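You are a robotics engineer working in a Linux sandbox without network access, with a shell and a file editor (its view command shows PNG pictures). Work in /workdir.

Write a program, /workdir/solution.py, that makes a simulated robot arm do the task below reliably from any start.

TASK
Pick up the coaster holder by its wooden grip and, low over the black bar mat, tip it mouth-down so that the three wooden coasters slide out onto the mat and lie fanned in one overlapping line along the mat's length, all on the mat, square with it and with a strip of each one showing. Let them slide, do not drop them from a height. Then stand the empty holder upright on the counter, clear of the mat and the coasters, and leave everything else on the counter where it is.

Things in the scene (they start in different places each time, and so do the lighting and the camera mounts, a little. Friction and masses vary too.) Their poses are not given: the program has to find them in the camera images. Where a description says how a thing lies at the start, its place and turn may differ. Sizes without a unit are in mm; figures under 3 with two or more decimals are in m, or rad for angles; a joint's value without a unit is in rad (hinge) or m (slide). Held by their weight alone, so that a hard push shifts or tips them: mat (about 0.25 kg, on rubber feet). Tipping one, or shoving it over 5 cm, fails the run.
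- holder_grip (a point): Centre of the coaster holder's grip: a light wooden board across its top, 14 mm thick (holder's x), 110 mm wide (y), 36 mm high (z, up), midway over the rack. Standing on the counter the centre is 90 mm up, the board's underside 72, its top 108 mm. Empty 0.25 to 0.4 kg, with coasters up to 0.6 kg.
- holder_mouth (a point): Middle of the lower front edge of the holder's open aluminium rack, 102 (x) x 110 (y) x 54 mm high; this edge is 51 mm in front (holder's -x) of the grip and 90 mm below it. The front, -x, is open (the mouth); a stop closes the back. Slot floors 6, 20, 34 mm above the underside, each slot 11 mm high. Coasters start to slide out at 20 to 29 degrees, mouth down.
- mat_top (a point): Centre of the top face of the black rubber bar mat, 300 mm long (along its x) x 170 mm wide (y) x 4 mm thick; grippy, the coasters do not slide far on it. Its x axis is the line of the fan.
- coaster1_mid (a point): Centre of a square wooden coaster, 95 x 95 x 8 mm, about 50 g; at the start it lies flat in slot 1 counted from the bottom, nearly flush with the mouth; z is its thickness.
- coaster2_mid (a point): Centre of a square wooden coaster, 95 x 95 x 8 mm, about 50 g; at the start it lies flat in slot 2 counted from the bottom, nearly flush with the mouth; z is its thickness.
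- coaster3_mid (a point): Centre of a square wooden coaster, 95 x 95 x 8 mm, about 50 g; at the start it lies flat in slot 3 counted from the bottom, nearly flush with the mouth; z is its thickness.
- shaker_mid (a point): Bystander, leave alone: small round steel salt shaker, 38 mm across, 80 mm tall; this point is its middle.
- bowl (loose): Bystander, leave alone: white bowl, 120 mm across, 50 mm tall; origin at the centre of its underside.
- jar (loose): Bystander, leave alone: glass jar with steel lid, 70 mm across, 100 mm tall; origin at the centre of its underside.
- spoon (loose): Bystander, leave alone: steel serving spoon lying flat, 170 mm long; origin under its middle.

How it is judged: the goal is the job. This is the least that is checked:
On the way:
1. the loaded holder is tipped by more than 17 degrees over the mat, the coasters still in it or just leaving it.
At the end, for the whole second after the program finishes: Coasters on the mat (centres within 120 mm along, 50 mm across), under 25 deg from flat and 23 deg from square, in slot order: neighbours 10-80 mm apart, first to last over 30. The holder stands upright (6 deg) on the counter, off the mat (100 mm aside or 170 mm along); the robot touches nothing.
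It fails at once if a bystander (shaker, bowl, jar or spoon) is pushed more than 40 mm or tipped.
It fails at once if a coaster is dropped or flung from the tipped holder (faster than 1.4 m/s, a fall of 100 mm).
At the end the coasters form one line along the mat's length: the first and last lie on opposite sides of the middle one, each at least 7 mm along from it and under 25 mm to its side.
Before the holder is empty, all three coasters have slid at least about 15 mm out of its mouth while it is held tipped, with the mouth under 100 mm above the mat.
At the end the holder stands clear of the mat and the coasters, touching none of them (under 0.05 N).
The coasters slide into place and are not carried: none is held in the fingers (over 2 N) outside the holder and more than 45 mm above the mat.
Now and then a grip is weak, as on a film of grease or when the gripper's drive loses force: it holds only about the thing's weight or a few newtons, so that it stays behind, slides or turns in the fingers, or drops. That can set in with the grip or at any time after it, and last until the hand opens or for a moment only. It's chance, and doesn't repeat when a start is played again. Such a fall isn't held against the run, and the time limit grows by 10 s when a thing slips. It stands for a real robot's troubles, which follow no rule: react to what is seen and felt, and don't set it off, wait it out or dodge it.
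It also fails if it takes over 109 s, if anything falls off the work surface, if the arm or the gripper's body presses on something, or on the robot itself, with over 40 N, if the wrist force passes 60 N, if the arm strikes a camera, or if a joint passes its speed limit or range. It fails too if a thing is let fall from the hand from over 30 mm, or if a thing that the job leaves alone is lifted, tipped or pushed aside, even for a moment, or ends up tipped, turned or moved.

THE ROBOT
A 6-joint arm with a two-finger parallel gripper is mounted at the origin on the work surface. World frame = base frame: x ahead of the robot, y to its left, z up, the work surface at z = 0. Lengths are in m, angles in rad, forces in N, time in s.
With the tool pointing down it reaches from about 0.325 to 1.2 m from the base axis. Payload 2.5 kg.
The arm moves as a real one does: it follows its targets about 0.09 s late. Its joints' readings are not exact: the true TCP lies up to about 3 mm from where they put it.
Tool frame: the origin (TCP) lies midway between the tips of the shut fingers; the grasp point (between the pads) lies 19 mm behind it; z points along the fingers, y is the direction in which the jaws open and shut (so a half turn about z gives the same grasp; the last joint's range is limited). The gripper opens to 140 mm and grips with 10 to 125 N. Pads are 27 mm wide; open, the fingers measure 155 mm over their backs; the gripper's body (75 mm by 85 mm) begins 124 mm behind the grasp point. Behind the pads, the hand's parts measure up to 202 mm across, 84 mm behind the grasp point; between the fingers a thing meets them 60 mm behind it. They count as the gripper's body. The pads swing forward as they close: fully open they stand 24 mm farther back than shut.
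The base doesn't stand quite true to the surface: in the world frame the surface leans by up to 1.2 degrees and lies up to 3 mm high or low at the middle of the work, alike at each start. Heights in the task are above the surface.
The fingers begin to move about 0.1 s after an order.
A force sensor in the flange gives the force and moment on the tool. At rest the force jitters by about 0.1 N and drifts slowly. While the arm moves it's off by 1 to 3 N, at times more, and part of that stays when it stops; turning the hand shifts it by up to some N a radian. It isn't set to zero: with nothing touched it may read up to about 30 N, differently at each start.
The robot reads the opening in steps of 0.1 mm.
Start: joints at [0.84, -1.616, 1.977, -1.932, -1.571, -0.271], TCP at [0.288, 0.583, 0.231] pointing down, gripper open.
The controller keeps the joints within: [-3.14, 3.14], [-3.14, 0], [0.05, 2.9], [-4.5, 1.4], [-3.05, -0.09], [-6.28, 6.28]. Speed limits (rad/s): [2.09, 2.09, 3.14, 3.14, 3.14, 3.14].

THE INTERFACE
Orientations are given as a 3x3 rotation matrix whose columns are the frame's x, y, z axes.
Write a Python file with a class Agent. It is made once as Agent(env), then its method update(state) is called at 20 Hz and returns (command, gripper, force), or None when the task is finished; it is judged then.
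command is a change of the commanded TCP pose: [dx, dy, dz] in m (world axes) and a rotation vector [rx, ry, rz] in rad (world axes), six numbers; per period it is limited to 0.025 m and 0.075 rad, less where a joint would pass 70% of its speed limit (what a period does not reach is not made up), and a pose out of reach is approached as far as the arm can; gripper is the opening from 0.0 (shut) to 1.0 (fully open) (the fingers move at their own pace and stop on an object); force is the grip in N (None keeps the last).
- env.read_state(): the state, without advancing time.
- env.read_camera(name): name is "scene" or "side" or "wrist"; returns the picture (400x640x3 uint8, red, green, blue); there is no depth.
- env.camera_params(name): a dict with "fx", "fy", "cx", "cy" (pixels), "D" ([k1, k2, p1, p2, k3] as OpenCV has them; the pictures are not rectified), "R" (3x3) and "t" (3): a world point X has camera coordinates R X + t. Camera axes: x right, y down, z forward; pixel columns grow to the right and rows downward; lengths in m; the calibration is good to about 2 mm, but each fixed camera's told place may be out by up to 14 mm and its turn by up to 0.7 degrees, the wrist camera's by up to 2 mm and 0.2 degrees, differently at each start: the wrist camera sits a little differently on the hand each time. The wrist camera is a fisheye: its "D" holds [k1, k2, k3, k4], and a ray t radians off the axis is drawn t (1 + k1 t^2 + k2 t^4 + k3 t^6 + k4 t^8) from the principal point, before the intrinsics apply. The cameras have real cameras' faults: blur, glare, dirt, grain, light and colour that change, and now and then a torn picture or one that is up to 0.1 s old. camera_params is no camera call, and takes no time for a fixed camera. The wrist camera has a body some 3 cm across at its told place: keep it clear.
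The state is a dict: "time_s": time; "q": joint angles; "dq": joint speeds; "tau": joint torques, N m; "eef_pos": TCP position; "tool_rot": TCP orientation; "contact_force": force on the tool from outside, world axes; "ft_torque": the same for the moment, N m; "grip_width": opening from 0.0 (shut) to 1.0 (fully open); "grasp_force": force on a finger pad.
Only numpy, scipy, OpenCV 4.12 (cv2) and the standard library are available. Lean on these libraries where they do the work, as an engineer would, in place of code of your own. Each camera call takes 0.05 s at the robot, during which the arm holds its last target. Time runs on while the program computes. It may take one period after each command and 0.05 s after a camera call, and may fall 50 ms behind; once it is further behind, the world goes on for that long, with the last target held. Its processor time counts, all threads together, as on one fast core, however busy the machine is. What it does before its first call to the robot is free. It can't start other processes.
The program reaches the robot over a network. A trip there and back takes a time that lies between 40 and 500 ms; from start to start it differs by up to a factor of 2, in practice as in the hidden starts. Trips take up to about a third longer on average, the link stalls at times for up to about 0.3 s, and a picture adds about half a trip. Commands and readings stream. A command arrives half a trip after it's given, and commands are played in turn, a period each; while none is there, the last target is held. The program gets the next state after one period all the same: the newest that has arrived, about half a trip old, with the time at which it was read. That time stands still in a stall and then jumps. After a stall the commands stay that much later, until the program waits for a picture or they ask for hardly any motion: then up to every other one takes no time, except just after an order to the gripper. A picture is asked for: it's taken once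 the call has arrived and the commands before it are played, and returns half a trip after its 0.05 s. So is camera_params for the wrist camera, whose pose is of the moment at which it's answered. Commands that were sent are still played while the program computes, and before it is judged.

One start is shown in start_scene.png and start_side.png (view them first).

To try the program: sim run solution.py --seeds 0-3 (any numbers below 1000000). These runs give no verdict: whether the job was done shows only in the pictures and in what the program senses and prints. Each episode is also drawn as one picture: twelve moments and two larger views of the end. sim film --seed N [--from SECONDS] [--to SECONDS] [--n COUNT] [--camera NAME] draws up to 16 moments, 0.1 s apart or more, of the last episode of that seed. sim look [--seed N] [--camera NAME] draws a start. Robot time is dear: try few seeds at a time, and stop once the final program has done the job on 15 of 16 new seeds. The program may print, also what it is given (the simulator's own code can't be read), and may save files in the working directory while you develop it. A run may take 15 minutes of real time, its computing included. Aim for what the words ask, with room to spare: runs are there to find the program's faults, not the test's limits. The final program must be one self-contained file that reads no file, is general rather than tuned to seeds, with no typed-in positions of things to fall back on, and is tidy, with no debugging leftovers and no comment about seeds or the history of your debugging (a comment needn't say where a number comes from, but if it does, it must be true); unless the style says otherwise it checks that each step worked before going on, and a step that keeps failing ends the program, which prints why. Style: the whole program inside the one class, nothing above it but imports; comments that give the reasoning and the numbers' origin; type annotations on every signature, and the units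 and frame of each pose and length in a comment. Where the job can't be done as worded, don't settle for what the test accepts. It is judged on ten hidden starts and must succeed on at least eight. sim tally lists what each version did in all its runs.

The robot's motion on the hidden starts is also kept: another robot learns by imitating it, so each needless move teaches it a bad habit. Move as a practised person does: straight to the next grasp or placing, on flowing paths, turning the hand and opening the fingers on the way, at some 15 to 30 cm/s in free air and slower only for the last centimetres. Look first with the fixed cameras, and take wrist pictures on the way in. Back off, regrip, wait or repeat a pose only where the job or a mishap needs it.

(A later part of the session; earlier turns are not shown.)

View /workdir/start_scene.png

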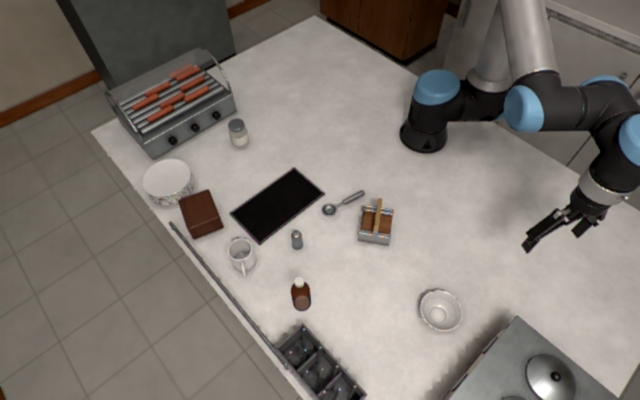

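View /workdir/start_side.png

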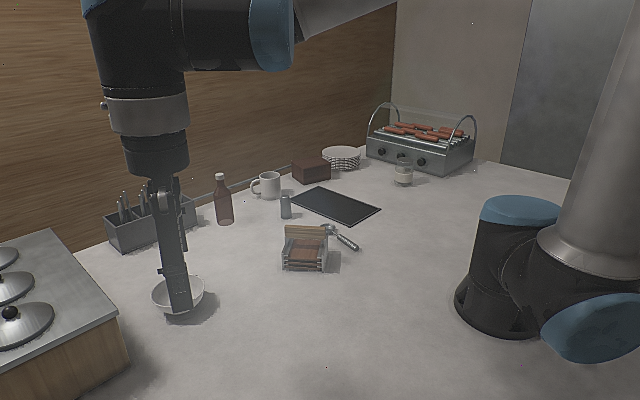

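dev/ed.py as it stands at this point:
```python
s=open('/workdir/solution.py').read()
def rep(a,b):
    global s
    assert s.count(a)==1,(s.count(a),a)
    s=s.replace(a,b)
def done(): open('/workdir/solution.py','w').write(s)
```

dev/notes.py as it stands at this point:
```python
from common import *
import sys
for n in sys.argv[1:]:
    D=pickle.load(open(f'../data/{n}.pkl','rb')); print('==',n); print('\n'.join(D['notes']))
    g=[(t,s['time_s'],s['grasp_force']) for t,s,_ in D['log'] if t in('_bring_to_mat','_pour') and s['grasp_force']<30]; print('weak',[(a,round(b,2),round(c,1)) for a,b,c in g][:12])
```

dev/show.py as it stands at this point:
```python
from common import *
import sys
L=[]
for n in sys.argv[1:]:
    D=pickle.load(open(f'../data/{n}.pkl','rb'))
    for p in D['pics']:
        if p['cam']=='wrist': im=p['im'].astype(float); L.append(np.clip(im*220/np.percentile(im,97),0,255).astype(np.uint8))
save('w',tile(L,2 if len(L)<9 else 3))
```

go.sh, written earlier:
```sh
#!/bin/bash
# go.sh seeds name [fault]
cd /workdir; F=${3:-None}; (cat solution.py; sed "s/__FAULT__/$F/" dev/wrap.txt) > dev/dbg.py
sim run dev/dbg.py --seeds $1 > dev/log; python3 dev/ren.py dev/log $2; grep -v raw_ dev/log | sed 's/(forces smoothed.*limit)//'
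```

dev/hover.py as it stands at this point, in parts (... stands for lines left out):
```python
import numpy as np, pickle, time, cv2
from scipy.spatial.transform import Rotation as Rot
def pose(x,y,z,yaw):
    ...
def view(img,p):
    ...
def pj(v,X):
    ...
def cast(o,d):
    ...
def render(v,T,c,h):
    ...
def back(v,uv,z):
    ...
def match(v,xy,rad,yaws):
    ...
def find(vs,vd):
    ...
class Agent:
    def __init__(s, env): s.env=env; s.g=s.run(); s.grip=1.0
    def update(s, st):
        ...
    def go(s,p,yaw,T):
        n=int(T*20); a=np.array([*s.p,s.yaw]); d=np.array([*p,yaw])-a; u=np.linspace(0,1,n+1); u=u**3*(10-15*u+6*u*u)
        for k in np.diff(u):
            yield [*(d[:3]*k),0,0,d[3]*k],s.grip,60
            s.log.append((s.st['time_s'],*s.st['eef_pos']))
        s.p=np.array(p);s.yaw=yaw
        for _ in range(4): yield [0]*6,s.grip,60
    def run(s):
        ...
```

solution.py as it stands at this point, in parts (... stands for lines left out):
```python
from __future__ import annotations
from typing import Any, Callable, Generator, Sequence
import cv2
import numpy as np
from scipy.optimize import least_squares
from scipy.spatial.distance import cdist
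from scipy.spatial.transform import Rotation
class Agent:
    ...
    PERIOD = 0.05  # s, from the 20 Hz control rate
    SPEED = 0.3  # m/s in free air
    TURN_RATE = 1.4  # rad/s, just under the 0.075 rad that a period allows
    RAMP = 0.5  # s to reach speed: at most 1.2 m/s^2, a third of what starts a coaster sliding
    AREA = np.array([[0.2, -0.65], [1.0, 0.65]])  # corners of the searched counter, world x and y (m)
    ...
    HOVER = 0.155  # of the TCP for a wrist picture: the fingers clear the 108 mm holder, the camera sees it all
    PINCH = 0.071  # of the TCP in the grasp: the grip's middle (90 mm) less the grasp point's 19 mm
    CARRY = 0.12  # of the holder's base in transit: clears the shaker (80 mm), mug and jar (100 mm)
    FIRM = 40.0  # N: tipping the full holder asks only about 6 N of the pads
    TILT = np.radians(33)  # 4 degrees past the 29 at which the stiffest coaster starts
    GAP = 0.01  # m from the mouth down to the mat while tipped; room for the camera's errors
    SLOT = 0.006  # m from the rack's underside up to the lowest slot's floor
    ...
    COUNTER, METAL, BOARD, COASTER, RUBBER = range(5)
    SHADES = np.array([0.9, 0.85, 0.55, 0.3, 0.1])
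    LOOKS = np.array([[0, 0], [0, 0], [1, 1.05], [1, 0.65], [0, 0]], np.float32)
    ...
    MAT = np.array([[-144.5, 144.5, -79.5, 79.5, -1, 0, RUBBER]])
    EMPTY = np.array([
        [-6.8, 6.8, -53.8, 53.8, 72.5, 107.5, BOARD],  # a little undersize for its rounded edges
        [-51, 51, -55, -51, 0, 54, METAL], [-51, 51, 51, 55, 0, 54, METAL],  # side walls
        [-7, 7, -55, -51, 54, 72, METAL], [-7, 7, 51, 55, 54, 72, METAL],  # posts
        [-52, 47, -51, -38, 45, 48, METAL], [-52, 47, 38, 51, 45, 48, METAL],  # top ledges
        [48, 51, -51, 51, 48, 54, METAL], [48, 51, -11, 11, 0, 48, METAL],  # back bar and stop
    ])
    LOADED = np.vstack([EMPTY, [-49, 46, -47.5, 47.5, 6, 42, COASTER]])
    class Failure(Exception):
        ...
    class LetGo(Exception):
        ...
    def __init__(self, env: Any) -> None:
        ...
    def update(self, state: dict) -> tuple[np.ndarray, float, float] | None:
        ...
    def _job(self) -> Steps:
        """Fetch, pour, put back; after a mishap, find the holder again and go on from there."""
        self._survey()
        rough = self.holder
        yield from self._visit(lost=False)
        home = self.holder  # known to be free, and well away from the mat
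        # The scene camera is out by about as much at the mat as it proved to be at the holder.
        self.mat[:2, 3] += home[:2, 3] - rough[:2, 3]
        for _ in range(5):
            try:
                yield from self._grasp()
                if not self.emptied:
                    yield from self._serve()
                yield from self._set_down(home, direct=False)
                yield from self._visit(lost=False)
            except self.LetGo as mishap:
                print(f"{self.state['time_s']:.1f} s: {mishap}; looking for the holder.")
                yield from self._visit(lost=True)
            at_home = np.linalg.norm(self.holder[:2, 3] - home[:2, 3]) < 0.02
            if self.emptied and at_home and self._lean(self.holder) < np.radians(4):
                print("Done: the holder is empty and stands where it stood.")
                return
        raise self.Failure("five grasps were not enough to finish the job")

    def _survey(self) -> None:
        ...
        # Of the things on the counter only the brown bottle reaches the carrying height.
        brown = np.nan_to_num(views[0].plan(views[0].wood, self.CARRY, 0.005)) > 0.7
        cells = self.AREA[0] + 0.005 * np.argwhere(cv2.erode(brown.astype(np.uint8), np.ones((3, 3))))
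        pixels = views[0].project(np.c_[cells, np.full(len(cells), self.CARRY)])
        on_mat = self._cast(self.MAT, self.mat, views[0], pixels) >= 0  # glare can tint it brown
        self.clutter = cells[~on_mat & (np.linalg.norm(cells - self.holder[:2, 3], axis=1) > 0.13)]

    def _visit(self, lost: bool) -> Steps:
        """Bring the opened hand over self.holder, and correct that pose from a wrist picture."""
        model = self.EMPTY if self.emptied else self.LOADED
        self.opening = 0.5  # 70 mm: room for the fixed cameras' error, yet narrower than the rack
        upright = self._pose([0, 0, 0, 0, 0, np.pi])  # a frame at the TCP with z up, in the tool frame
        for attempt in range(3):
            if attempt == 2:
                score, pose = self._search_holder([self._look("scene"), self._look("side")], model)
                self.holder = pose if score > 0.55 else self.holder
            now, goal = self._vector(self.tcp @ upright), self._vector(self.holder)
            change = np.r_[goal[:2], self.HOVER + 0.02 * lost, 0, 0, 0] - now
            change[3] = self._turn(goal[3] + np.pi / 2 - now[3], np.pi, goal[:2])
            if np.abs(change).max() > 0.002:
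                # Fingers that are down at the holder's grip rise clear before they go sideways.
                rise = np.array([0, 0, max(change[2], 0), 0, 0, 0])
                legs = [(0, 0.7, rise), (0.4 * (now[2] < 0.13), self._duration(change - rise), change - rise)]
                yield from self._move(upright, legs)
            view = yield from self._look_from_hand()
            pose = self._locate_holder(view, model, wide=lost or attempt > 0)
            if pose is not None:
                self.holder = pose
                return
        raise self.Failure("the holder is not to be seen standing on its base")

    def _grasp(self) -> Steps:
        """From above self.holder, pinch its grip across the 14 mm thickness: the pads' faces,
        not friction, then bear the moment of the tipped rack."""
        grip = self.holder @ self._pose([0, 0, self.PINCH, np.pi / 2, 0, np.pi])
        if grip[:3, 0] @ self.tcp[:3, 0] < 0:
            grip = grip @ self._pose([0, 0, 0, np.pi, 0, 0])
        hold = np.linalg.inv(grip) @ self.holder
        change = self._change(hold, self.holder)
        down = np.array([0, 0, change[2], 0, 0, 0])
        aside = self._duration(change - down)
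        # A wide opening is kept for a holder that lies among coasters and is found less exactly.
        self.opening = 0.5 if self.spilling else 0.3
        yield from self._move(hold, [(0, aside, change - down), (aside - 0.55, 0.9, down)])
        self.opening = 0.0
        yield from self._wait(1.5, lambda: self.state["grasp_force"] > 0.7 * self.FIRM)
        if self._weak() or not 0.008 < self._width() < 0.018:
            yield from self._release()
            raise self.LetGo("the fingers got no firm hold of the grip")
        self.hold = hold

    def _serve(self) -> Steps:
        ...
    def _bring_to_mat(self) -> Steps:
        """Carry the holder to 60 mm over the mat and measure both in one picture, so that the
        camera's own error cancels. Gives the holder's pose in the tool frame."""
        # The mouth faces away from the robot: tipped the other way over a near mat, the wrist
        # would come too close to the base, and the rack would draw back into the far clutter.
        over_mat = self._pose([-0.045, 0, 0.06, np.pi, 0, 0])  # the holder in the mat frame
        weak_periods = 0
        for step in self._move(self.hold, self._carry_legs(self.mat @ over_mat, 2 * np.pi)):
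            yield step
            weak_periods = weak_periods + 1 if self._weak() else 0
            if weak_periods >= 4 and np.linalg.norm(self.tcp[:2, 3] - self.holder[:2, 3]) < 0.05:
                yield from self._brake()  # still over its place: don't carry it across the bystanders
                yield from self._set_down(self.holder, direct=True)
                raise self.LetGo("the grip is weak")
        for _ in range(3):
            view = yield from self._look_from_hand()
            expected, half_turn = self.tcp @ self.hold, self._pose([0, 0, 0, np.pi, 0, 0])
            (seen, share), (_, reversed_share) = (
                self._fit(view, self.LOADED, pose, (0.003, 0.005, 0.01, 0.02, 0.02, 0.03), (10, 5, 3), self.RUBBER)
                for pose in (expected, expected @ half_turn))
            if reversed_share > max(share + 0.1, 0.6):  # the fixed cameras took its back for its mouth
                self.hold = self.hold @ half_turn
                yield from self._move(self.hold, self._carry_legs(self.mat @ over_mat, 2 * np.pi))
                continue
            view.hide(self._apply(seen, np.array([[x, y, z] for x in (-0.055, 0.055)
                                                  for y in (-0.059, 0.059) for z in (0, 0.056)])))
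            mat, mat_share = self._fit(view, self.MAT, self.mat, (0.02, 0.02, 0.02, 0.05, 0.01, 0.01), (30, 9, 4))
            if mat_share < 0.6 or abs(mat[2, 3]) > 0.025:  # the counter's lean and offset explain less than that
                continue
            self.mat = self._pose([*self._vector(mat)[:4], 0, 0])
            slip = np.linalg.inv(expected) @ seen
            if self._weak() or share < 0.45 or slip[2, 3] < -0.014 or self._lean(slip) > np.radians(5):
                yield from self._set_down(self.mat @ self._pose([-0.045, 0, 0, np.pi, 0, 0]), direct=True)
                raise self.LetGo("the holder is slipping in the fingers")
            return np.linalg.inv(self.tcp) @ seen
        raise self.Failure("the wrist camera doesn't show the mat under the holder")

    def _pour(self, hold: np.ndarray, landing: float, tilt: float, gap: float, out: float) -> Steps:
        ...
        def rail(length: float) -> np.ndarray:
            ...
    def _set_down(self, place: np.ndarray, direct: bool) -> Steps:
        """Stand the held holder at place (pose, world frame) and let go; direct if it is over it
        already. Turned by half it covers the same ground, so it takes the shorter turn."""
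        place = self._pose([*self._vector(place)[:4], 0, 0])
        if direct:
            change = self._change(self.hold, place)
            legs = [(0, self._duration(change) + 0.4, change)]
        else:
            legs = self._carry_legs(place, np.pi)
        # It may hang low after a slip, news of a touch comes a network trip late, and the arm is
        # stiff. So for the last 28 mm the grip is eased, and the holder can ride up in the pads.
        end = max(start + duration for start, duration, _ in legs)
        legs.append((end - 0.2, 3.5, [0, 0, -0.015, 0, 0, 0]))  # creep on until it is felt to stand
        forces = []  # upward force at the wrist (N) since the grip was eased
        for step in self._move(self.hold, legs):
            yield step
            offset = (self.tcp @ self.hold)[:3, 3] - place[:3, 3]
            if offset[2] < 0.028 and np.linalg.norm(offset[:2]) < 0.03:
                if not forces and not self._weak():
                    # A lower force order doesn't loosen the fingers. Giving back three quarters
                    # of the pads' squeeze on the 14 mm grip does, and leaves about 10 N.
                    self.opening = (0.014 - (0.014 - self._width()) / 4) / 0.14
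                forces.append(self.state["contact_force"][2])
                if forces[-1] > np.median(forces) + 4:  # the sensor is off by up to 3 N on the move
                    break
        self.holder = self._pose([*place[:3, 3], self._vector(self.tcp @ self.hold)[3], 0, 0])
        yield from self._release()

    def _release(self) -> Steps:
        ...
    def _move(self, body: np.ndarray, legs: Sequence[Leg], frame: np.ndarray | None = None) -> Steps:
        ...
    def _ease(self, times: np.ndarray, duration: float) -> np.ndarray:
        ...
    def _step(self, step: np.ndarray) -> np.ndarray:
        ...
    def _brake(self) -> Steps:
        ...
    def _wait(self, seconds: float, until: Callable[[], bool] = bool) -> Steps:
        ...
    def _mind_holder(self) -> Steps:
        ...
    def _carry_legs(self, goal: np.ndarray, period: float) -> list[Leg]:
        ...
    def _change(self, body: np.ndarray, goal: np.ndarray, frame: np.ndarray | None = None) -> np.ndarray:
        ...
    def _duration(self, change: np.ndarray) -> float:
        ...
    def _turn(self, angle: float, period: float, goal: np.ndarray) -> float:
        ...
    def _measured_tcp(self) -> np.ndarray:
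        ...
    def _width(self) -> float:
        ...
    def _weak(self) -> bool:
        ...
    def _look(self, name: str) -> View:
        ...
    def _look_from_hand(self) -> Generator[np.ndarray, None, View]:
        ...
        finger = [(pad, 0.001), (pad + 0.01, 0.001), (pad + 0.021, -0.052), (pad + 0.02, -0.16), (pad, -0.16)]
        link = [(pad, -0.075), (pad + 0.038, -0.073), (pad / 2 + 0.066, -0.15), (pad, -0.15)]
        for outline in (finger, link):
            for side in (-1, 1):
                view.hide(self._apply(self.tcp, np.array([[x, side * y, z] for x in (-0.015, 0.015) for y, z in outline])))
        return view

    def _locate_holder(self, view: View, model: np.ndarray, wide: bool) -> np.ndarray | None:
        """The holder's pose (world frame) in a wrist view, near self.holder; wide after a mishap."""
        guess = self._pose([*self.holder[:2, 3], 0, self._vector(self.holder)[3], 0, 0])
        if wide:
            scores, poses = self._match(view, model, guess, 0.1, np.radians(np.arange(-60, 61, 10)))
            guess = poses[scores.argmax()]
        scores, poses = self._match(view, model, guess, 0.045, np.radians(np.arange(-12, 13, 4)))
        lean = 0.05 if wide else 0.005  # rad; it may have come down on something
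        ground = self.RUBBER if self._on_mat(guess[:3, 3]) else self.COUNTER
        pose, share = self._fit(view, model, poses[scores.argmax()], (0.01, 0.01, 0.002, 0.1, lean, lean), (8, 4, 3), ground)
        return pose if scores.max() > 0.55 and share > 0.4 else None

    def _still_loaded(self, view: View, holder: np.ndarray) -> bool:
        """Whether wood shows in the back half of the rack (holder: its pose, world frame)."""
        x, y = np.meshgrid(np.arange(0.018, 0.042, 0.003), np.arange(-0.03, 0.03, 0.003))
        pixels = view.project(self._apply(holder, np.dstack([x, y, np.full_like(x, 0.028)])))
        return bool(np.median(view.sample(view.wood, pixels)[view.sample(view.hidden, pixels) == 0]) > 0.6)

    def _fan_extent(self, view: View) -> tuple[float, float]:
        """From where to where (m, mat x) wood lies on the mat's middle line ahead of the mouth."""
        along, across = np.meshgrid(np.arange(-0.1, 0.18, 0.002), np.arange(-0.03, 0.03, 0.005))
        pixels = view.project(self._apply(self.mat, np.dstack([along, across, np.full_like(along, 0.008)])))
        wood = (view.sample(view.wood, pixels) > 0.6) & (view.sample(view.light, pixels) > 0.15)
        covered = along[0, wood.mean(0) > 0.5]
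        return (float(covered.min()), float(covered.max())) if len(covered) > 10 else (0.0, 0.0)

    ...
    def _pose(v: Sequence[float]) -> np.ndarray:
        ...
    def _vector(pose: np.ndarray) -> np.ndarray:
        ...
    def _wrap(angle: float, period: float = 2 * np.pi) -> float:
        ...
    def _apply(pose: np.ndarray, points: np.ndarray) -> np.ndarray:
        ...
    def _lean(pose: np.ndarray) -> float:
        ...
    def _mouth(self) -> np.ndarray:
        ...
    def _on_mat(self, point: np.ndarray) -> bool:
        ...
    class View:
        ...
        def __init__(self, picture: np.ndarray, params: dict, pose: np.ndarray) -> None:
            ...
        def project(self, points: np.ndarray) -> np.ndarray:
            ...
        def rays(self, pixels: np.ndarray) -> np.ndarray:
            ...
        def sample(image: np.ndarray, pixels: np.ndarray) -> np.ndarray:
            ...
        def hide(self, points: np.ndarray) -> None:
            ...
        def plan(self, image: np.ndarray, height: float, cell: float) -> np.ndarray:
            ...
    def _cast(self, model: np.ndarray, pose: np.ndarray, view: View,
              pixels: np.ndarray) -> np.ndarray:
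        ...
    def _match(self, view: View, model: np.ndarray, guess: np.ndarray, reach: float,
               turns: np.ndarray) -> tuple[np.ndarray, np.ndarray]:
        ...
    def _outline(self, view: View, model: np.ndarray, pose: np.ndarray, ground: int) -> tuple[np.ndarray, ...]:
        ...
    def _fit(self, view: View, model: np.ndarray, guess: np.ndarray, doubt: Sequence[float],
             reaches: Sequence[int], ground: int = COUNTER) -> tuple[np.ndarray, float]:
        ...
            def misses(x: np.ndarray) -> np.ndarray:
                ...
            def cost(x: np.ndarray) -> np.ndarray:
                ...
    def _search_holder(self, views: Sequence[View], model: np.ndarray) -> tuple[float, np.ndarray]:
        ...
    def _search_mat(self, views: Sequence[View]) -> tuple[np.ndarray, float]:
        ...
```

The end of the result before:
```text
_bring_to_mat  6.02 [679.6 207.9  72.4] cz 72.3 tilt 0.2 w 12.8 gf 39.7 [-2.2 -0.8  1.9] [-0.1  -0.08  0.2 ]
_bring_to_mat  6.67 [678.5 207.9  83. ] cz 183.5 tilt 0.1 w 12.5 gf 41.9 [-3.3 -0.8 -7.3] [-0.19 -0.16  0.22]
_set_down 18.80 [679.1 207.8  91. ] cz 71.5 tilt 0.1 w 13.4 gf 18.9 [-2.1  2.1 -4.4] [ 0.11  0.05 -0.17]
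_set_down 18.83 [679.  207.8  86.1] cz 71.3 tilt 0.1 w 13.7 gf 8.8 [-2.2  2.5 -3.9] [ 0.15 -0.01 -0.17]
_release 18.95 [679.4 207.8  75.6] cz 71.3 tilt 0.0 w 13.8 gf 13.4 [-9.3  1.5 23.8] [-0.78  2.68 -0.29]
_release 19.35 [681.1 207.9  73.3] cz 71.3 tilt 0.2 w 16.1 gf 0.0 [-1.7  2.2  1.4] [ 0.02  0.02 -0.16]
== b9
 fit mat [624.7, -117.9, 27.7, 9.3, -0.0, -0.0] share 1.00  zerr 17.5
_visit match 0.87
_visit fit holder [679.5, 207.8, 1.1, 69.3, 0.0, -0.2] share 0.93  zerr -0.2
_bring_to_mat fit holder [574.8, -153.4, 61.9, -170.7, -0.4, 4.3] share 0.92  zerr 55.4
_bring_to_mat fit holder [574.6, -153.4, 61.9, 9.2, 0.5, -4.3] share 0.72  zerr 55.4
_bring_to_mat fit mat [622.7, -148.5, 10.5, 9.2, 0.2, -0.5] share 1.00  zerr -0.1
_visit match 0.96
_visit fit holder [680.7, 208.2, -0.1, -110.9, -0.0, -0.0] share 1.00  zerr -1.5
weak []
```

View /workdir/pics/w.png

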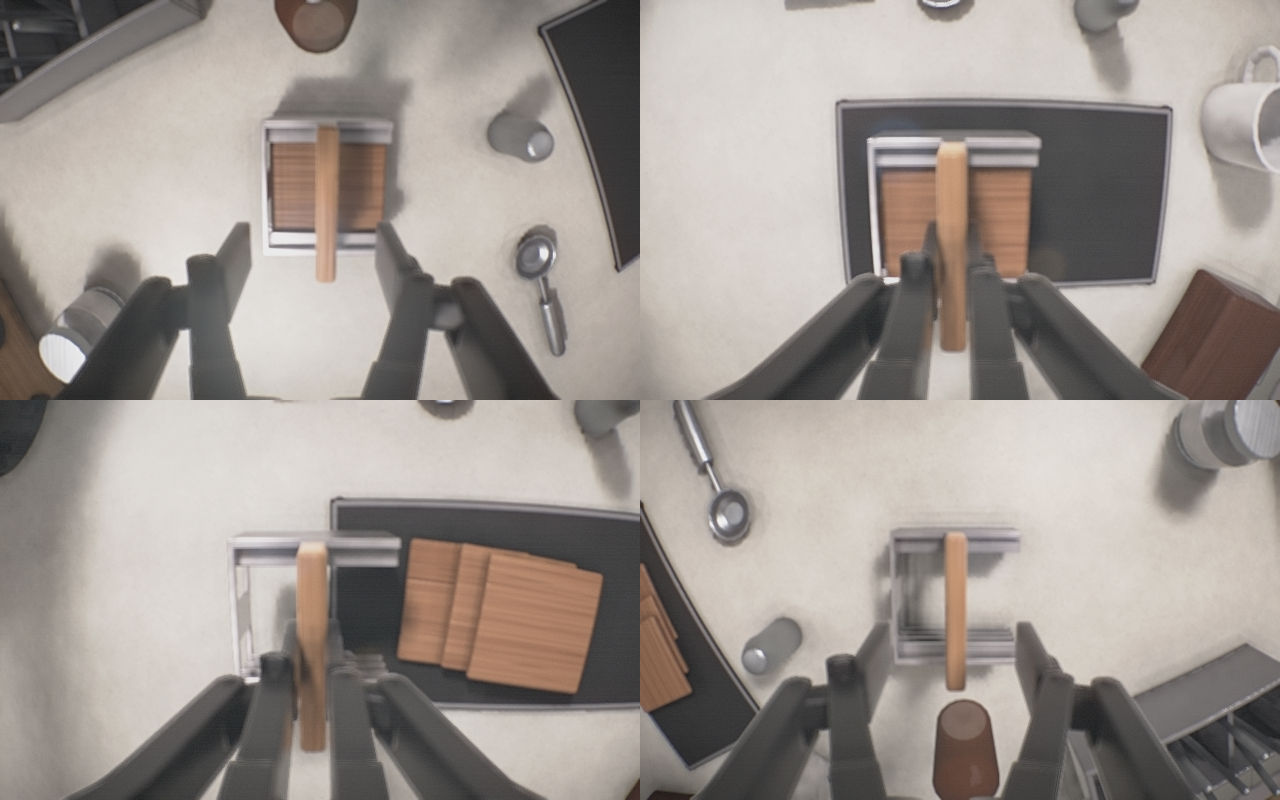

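```bash
cd /workdir/dev; python3 - <<'E'
from ed import *
rep('''        place = self._pose([*self._vector(place)[:4], 0, 0])
        if direct:
            change = self._change(self.hold, place)
            legs = [(0, self._duration(change) + 0.4, change)]
        else:
            legs = self._carry_legs(place, np.pi)
''','''        # Aim 2 mm short: on the leaning counter one corner comes down that much early.
        x, y, z, yaw, _, _ = self._vector(place)
        above = self._pose([x, y, z + 0.002, yaw, 0, 0])
        if direct:
            change = self._change(self.hold, above)
            legs = [(0, self._duration(change) + 0.4, change)]
        else:
            legs = self._carry_legs(above, np.pi)
''')
rep("legs.append((end - 0.2, 3.5, [0, 0, -0.015, 0, 0, 0]))","legs.append((end - 0.2, 4.0, [0, 0, -0.014, 0, 0, 0]))")
rep("self._pose([*place[:3, 3], self._vector(self.tcp @ self.hold)[3], 0, 0])","self._pose([x, y, z, self._vector(self.tcp @ self.hold)[3], 0, 0])")
rep("self._lean(slip) > np.radians(5)","self._lean(slip) > np.radians(8)")
rep('''            return np.linalg.inv(self.tcp) @ seen
''','''            # One picture gives its height to some 3 mm, but its lean worse than the pads keep it.
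            return self.hold @ self._pose([0, 0, slip[2, 3], 0, 0, 0])
''')
rep("== 0]) > 0.6)","== 0]) > 0.25)")
rep("(view.sample(view.wood, pixels) > 0.6) & (view.sample(view.light, pixels) > 0.15)","(view.sample(view.wood, pixels) > 0.1) & (view.sample(view.light, pixels) > 0.3)")
done()
E
./go.sh 11 f "('_bring_to_mat',0.0,1.0,20)" | grep -v drawn; ./go.sh 12 f "('_bring_to_mat',1.5,0.3,20)"; ./go.sh 13 f "('_pour',2.8,0.5,24)"; ./go.sh 14 f "('_set_down',1.2,0.3,20)"; python3 notes.py f11 f12 f13 f14
```

```text
seed 11: stopped at 9.15 s: the force at the wrist passed 60 N (9.15 s, 0.23 s of it while the program computed)
  peaks : {'wrist_N': 71.31, 'joint_speed': 0.38}
  printed:
    inject at 7.1917
    8.8 s: the holder slid out of the fingers; looking for the holder.
1 run
seed 12: ran (12.98 s, 0.72 s of it while the program computed)
  peaks : {'wrist_N': 6.55, 'joint_speed': 0.32}
  printed:
    inject at 6.6
    7.4 s: the holder slid out of the fingers; looking for the holder.
    Stopped: the holder is not to be seen standing on its base.
seed 12 drawn, picture: /workdir/pics/film_50_12.png
1 run
seed 13: ran (23.72 s, 0.4 s of it while the program computed)
  peaks : {'wrist_N': 37.98, 'joint_speed': 0.59}
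  printed:
    inject at 12.8
    The coasters lie from -100 to 46 mm along the mat.
    Done: the holder is empty and stands where it stood.
seed 13 drawn, picture: /workdir/pics/film_51_13.png
1 run
seed 14: stopped at 19.66 s: the force at the wrist passed 60 N (19.66 s, 0.5 s of it while the program computed)
  peaks : {'wrist_N': 91.87, 'joint_speed': 0.59}
  printed:
    The coasters lie from -82 to 66 mm along the mat.
    inject at 16.1083
    16.9 s: the holder slid out of the fingers; looking for the holder.
seed 14 drawn, picture: /workdir/pics/film_52_14.png
1 run
Traceback (most recent call last):
  File "/workdir/dev/notes.py", line 4, in <module>
    D=pickle.load(open(f'../data/{n}.pkl','rb')); print('==',n); print('\n'.join(D['notes']))
                  ~~~~^^^^^^^^^^^^^^^^^^^^^^^^^
FileNotFoundError: [Errno 2] No such file or directory: '../data/f11.pkl'
```

```bash
cd /workdir; sim film --seed 11 --from 7.1 --to 9.15 --n 12 --camera wrist; sim film --seed 14 --from 16.1 --to 19.66 --n 16 --camera wrist; cd dev; python3 notes.py f12 f13; python3 show.py f12 f13
```

View /workdir/pics/film_50_12.png

View /workdir/pics/part_4_11.png

View /workdir/pics/part_5_14.png

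```text
picture: /workdir/pics/part_4_11.png
picture: /workdir/pics/part_5_14.png
== f12
 fit mat [627.5, -191.4, 32.0, -11.9, -0.0, -0.0] share 0.99  zerr 20.7
_visit match 0.95
_visit fit holder [663.1, 256.6, 0.6, -48.8, -0.0, -0.1] share 1.00  zerr 0.0
_visit match 0.84
_visit match 0.83
_visit fit holder [546.4, -80.7, 0.6, -165.5, 0.5, 0.5] share 0.24  zerr -4.7
_visit match 0.83
_visit match 0.82
_visit fit holder [546.2, -80.4, 0.6, -165.6, 0.4, 0.2] share 0.24  zerr -4.7
_visit match 0.70
_visit match 0.62
_visit match 0.83
_visit match 0.83
_visit fit holder [543.3, -81.8, -0.3, -160.6, -0.3, 2.9] share 0.33  zerr -5.6
weak [('_bring_to_mat', 6.94, 0.0), ('_bring_to_mat', 7.0, 0.2), ('_bring_to_mat', 7.04, 0.0), ('_bring_to_mat', 7.09, 0.0), ('_bring_to_mat', 7.15, 0.0), ('_bring_to_mat', 7.19, 0.0), ('_bring_to_mat', 7.24, 0.0), ('_bring_to_mat', 7.29, 0.0), ('_bring_to_mat', 7.35, 0.0), ('_bring_to_mat', 7.4, 0.0)]
== f13
 fit mat [638.8, -265.6, 39.4, -9.3, -0.0, -0.0] share 0.97  zerr 26.9
_visit match 0.96
_visit fit holder [616.3, 301.3, -0.7, -8.5, -0.0, -0.1] share 1.00  zerr -0.3
_bring_to_mat fit holder [584.0, -287.3, 65.2, 170.9, -0.8, -2.8] share 0.93  zerr 56.5
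_bring_to_mat fit holder [582.7, -286.9, 64.6, -9.1, 1.6, 2.7] share 0.72  zerr 55.9
_bring_to_mat fit mat [636.3, -290.0, 13.7, -8.6, 0.4, -1.0] share 1.00  zerr 0.8
_visit match 0.94
_visit fit holder [618.0, 305.2, -3.5, 171.6, 0.0, -0.0] share 0.97  zerr -3.1
weak [('_pour', 13.31, 3.2), ('_pour', 13.35, 5.6), ('_pour', 13.41, 0.3), ('_pour', 13.46, 0.5), ('_pour', 13.51, 0.5), ('_pour', 13.55, 0.5), ('_pour', 13.61, 0.4), ('_pour', 13.66, 0.4), ('_pour', 13.71, 0.4), ('_pour', 13.76, 0.4), ('_pour', 13.8, 1.3)]
```

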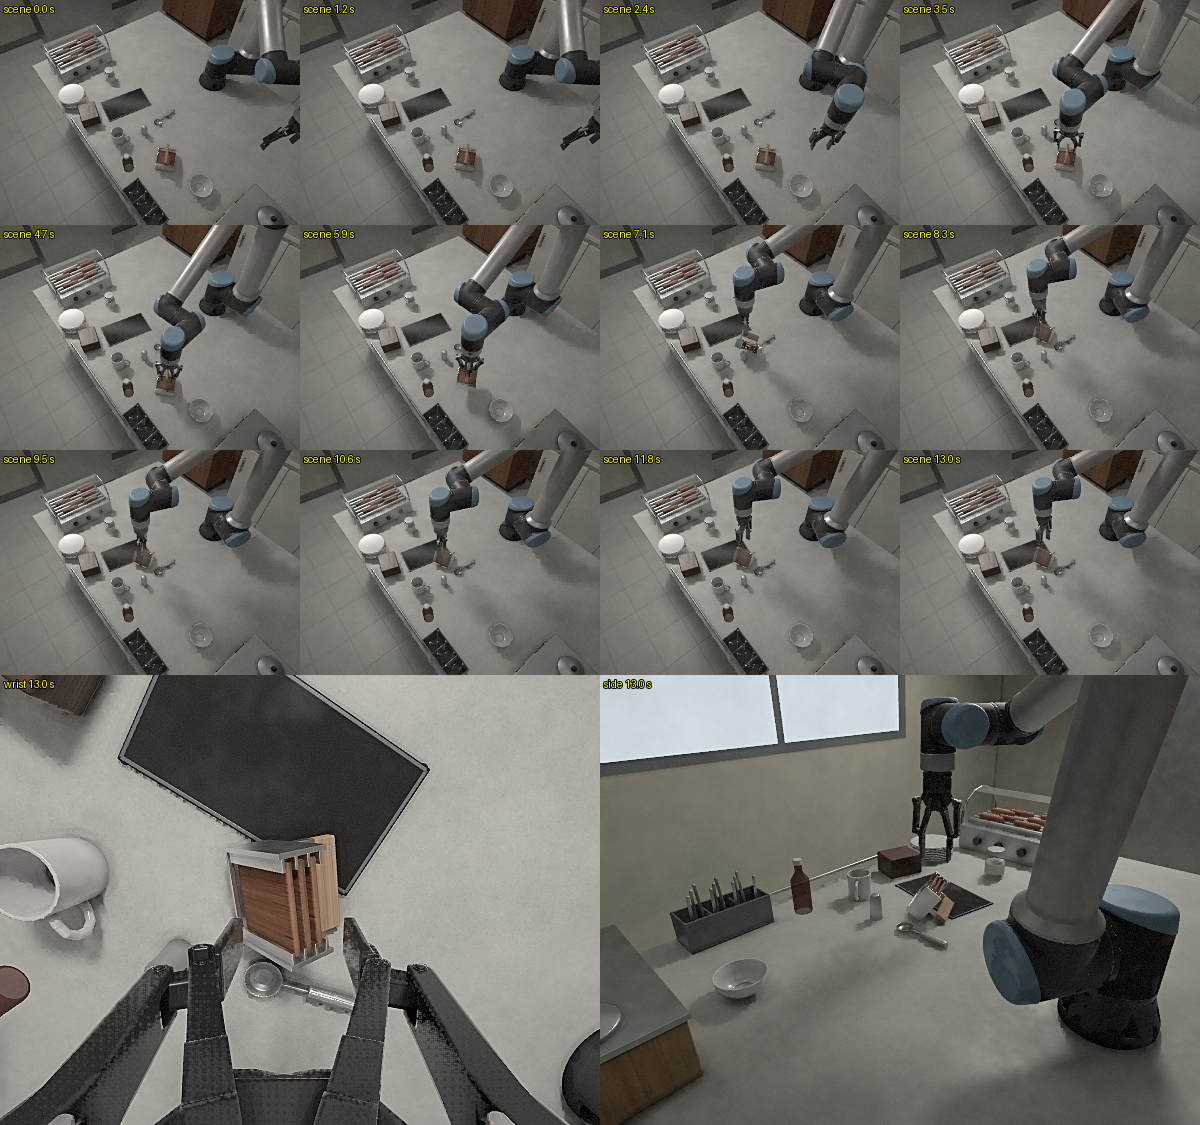

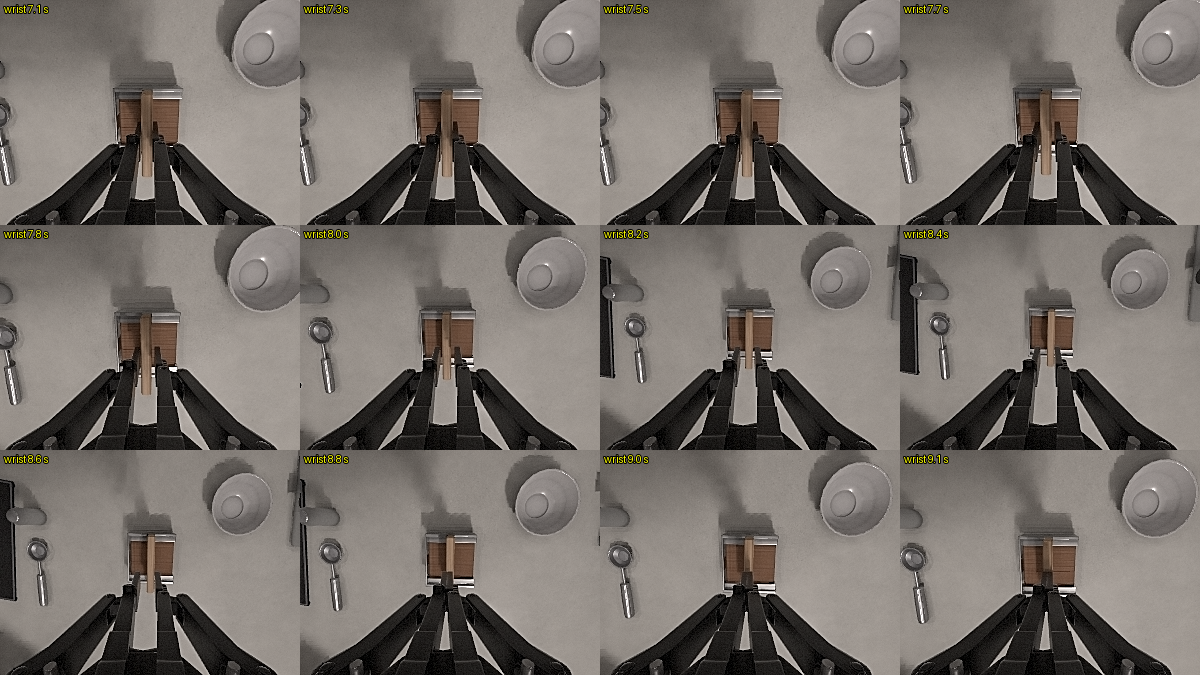

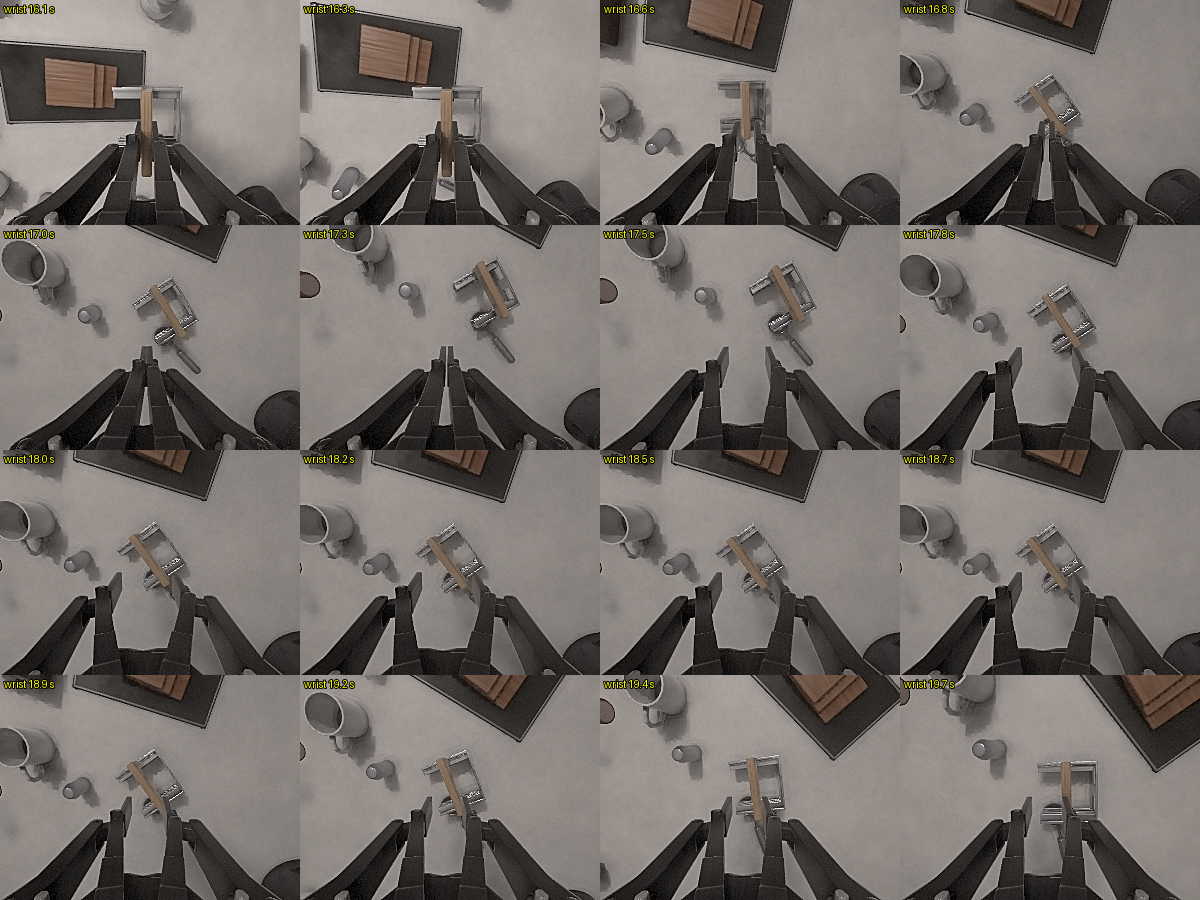

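```bash
cd /workdir/dev; python3 - <<'E'
from ed import *
rep('''                yield from self._brake()  # still over its place: don't carry it across the bystanders
                yield from self._set_down(self.holder, direct=True)
''','''                # Still over its place, so don't carry it across the bystanders. Feel first whether
                # it is there at all: empty fingers must not come down on its grip.
                yield from self._brake()
                yield from self._wait(0.4)
                if self.state["grasp_force"] > 0.5:
                    yield from self._set_down(self.holder, direct=True)
                yield from self._release()
''')
rep('''            legs = [(0, self._duration(change) + 0.4, change)]''','''            legs = [(0, self._duration(3 * change), change)]  # at a third of the speed: the hold is poor''')
rep('''            at_home = np.linalg.norm(self.holder[:2, 3] - home[:2, 3]) < 0.02
            if self.emptied and at_home and self._lean(self.holder) < np.radians(4):''','''            if self.emptied and np.linalg.norm(self.holder[:2, 3] - home[:2, 3]) < 0.02:''')
a=s.index('    def _visit'); b=s.index('    def _grasp')
rep(s[a:b],'''    def _visit(self, lost: bool) -> Steps:
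        """Bring the opened hand over self.holder, and correct that pose from a wrist picture.
        lost: it may have fallen, so search widely, and look again from straight above it."""
        model = self.EMPTY if self.emptied else self.LOADED
        self.opening = 0.5  # 70 mm: room for the fixed cameras' error, yet narrower than the rack
        upright = self._pose([0, 0, 0, 0, 0, np.pi])  # a frame at the TCP with z up, in the tool frame
        misses = 0
        for _ in range(6):
            now, goal = self._vector(self.tcp @ upright), self._vector(self.holder)
            change = np.r_[goal[:2], self.HOVER + 0.02 * lost, 0, 0, 0] - now
            change[3] = self._turn(goal[3] + np.pi / 2 - now[3], np.pi, goal[:2])
            if np.abs(change).max() > 0.002:
                # Fingers that are down at the holder's grip rise clear before they go sideways.
                rise = np.array([0, 0, max(change[2], 0), 0, 0, 0])
                legs = [(0, 0.7, rise), (0.4 * (now[2] < 0.13), self._duration(change - rise), change - rise)]
                yield from self._move(upright, legs)
            view = yield from self._look_from_hand()
            pose = self._locate_holder(view, model, wide=lost or misses > 0)
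            if pose is not None:
                self.holder, error = pose, self._vector(np.linalg.inv(self.holder) @ pose)
                if not lost or (np.linalg.norm(error[:2]) < 0.02 and abs(error[3]) < 0.2):
                    return
            elif (misses := misses + 1) == 2:
                score, pose = self._search_holder([self._look("scene"), self._look("side")], model)
                self.holder = pose if score > 0.55 else self.holder
            elif misses == 3:
                break
        raise self.Failure("the holder is not to be seen standing on its base")

''')
rep('''        # A wide opening is kept for a holder that lies among coasters and is found less exactly.
        self.opening = 0.5 if self.spilling else 0.3
''','''        if not again:  # a fallen holder may lean, and keeps the wide opening
            self.opening = 0.3
''')
rep("def _grasp(self) -> Steps:","def _grasp(self, again: bool) -> Steps:")
rep('''        for _ in range(5):
            try:
                yield from self._grasp()''','''        for attempt in range(5):
            try:
                yield from self._grasp(again=attempt > 0)''')
a=s.index('    def _locate_holder'); b=s.index('    def _still_loaded')
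rep(s[a:b],'''    def _locate_holder(self, view: View, model: np.ndarray, wide: bool) -> np.ndarray | None:
        """The standing holder's pose (world frame) in a wrist view, near self.holder; wide after a mishap."""
        on_mat = self._on_mat(self.holder[:3, 3])
        guess = self._pose([*self.holder[:2, 3], self.mat[2, 3] * on_mat, self._vector(self.holder)[3], 0, 0])
        if wide:
            scores, poses = self._match(view, model, guess, 0.1, np.radians(np.arange(-60, 61, 10)))
            guess = poses[scores.argmax()]
        scores, poses = self._match(view, model, guess, 0.045, np.radians(np.arange(-12, 13, 4)))
        height, lean = (0.005, 0.08) if wide else (0.002, 0.005)  # m, rad: it may have come down on something
        pose, share = self._fit(view, model, poses[scores.argmax()], (0.01, 0.01, height, 0.1, lean, lean),
                                (8, 4, 3), self.RUBBER if on_mat else self.COUNTER)
        if scores.max() < 0.55 or share < 0.45:
            return None
        # The pads will right a leaning holder about its grip, 90 mm up.
        return self._pose([*(self._apply(pose, np.array([0, 0, 0.09])) - [0, 0, 0.09]), self._vector(pose)[3], 0, 0])

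''')
done()
w=open('wrap.txt').read()
w=w.replace("; return im\n","; s.dump(); return im\n").replace("        outer=s\n","        s.fn='/workdir/data/raw_%d.pkl'%_tm.time_ns(); print(s.fn)\n")
w=w.replace("fn='/workdir/data/raw_%d.pkl'%_tm.time_ns(); _pk.dump(dict(log=s.log,pics=s.pics,notes=s.notes),open(fn,'wb')); print(fn); return None","s.dump(); return None")
w=w.replace("    def _fit(","    def dump(s): _pk.dump(dict(log=s.log,pics=s.pics,notes=s.notes),open(s.fn,'wb'))\n    def _fit(")
w=w.replace("        s.log.append(","        if s.n%20==0 and s.fired: s.dump()\n        s.log.append(")
open('wrap.txt','w').write(w)
E
./go.sh 11 f "('_bring_to_mat',0.0,0.7,18)" ; ./go.sh 15 f "('_pour',3.0,0.7,70)"; ./go.sh 16 f "('_pour',4.2,0.5,50)";  ./go.sh 14 f "('_set_down',1.2,0.2,18)"; python3 notes.py f11 f15 f16 f14 | cut -c1-150; python3 show.py f15 f16
```

View /workdir/pics/w.png

```text
seed 11: ran (28.92 s, 0.55 s of it while the program computed)
  peaks : {'wrist_N': 17.91, 'joint_speed': 0.38}
  printed:
    inject at 7.2583
    9.0 s: the grip is weak; looking for the holder.
    The coasters lie from -82 to 74 mm along the mat.
    Done: the holder is empty and stands where it stood.
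seed 11 drawn, picture: /workdir/pics/film_53_11.png
1 run
seed 15: ran (20.68 s, 1.06 s of it while the program computed)
  peaks : {'wrist_N': 10.27, 'joint_speed': 0.39}
  printed:
    inject at 13.35
    14.8 s: the holder slid out of the fingers; looking for the holder.
    Stopped: the holder is not to be seen standing on its base.
seed 15 drawn, picture: /workdir/pics/film_54_15.png
1 run
seed 16: stopped at 17.21 s: the force at the wrist passed 60 N (17.21 s, 0.52 s of it while the program computed)
  peaks : {'wrist_N': 60.16, 'joint_speed': 0.57}
  printed:
    inject at 16.1
seed 16 drawn, picture: /workdir/pics/film_55_16.png
1 run
seed 14: ran (31.67 s, 0.68 s of it while the program computed)
  peaks : {'wrist_N': 15.9, 'joint_speed': 0.59}
  printed:
    The coasters lie from -82 to 66 mm along the mat.
    inject at 16.1333
    16.9 s: the holder slid out of the fingers; looking for the holder.
    Done: the holder is empty and stands where it stood.
seed 14 drawn, picture: /workdir/pics/film_56_14.png
1 run
== f11
 fit mat [560.1, 131.4, 40.0, -16.0, -0.0, -0.0] share 1.00  zerr 33.9
_visit match 0.95
_visit fit holder [470.7, -289.9, 5.1, 82.4, 0.2, 0.0] share 0.99  zerr -3.2
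_visit match 0.94
_visit match 0.94
_visit fit holder [470.4, -291.0, 5.3, 82.5, 1.5, -0.2] share 0.97  zerr -3.0
_bring_to_mat fit holder [506.3, 144.1, 67.0, 163.9, 0.1, 1.1] share 0.92  zerr 65.3
_bring_to_mat fit holder [501.0, 145.6, 66.5, -16.3, 2.7, -0.9] share 0.72  zerr 64.9
_bring_to_mat fit mat [553.6, 120.8, 5.3, -16.5, 0.0, -0.4] share 1.00  zerr -0.9
_visit match 0.97
_visit fit holder [471.1, -289.7, 4.4, 82.4, -0.0, -0.0] share 1.00  zerr -3.8
weak [('_bring_to_mat', 7.7, 0.0), ('_bring_to_mat', 7.76, 0.0), ('_bring_to_mat', 7.8, 0.0), ('_bring_to_mat', 7.86, 0.0), ('_bring_to_mat', 7.91, 0.
== f15
 fit mat [540.1, 204.6, 34.0, -16.2, -0.0, -0.0] share 1.00  zerr 29.1
_visit match 0.80
_visit fit holder [658.8, -130.0, 3.1, -14.0, -0.1, -0.2] share 0.83  zerr -3.4
_bring_to_mat fit holder [489.4, 194.2, 67.9, 163.7, -0.9, -2.9] share 0.86  zerr 67.1
_bring_to_mat fit holder [489.3, 194.2, 67.5, -16.3, 1.0, 2.8] share 0.69  zerr 66.7
_bring_to_mat fit mat [535.4, 186.4, 6.7, -16.0, 0.3, -0.6] share 1.00  zerr 1.6
_visit match 0.69
_visit match 0.68
_visit fit holder [532.4, 173.0, 3.9, 109.2, 3.7, 4.9] share 0.22  zerr 2.6
_visit match 0.69
_visit match 0.68
_visit fit holder [531.4, 175.5, 5.0, 108.9, 2.1, 4.8] share 0.21  zerr 3.8
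_visit match 0.78
_visit match 0.77
_visit match 0.83
_visit match 0.02
_visit match 0.81
_visit match 0.81
_visit fit holder [540.1, 167.6, 7.5, 100.7, 3.1, 4.5] share 0.20  zerr 6.0
weak [('_pour', 13.66, 0.0), ('_pour', 13.71, 0.0), ('_pour', 13.75, 0.0), ('_pour', 13.81, 0.3), ('_pour', 13.86, 0.5), ('_pour', 13.9, 0.0), ('_pour
== f16
 fit mat [598.5, -186.6, 30.7, -5.7, -0.0, -0.0] share 0.98  zerr 19.6
_visit match 0.91
_visit fit holder [502.9, 139.1, 1.6, 90.6, 0.2, 0.1] share 0.85  zerr -0.1
_bring_to_mat fit holder [530.9, -222.5, 64.4, 174.1, 0.7, 1.4] share 0.71  zerr 56.9
_bring_to_mat fit holder [530.7, -222.3, 64.8, -5.9, -0.6, -1.4] share 0.94  zerr 57.4
_bring_to_mat fit holder [530.9, -219.2, 66.2, 174.1, -0.8, -1.9] share 0.95  zerr 58.8
_bring_to_mat fit holder [528.9, -218.9, 65.9, -5.7, 1.8, 1.8] share 0.73  zerr 58.5
_bring_to_mat fit mat [585.0, -229.7, 12.7, -5.7, 0.4, -1.0] share 1.00  zerr 1.0
weak [('_pour', 16.45, 0.0)]
== f14
 fit mat [645.1, -256.9, 30.3, 12.6, -0.0, -0.0] share 1.00  zerr 17.8
_visit match 0.91
_visit fit holder [570.0, 191.9, -2.7, 44.4, 0.1, -0.1] share 0.83  zerr -3.8
_bring_to_mat fit holder [591.8, -303.6, 67.6, -167.5, -0.7, -2.7] share 0.91  zerr 58.7
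_bring_to_mat fit holder [586.3, -305.0, 66.9, 13.1, 3.4, 2.3] share 0.75  zerr 58.0
_bring_to_mat fit mat [636.4, -293.2, 13.4, 12.0, 0.5, -1.2] share 1.00  zerr 0.5
_visit match 0.94
_visit match 0.89
_visit fit holder [528.3, -78.9, 10.8, -114.4, 1.0, -0.0] share 0.94  zerr 5.6
_visit match 0.92
_visit match 0.93
_visit fit holder [534.4, -84.1, -7.4, -112.8, 1.4, -2.5] share 0.95  zerr -12.7
_visit match 0.97
_visit fit holder [558.0, 204.8, 1.3, -135.7, -0.0, -0.0] share 1.00  zerr 0.3
weak []
```

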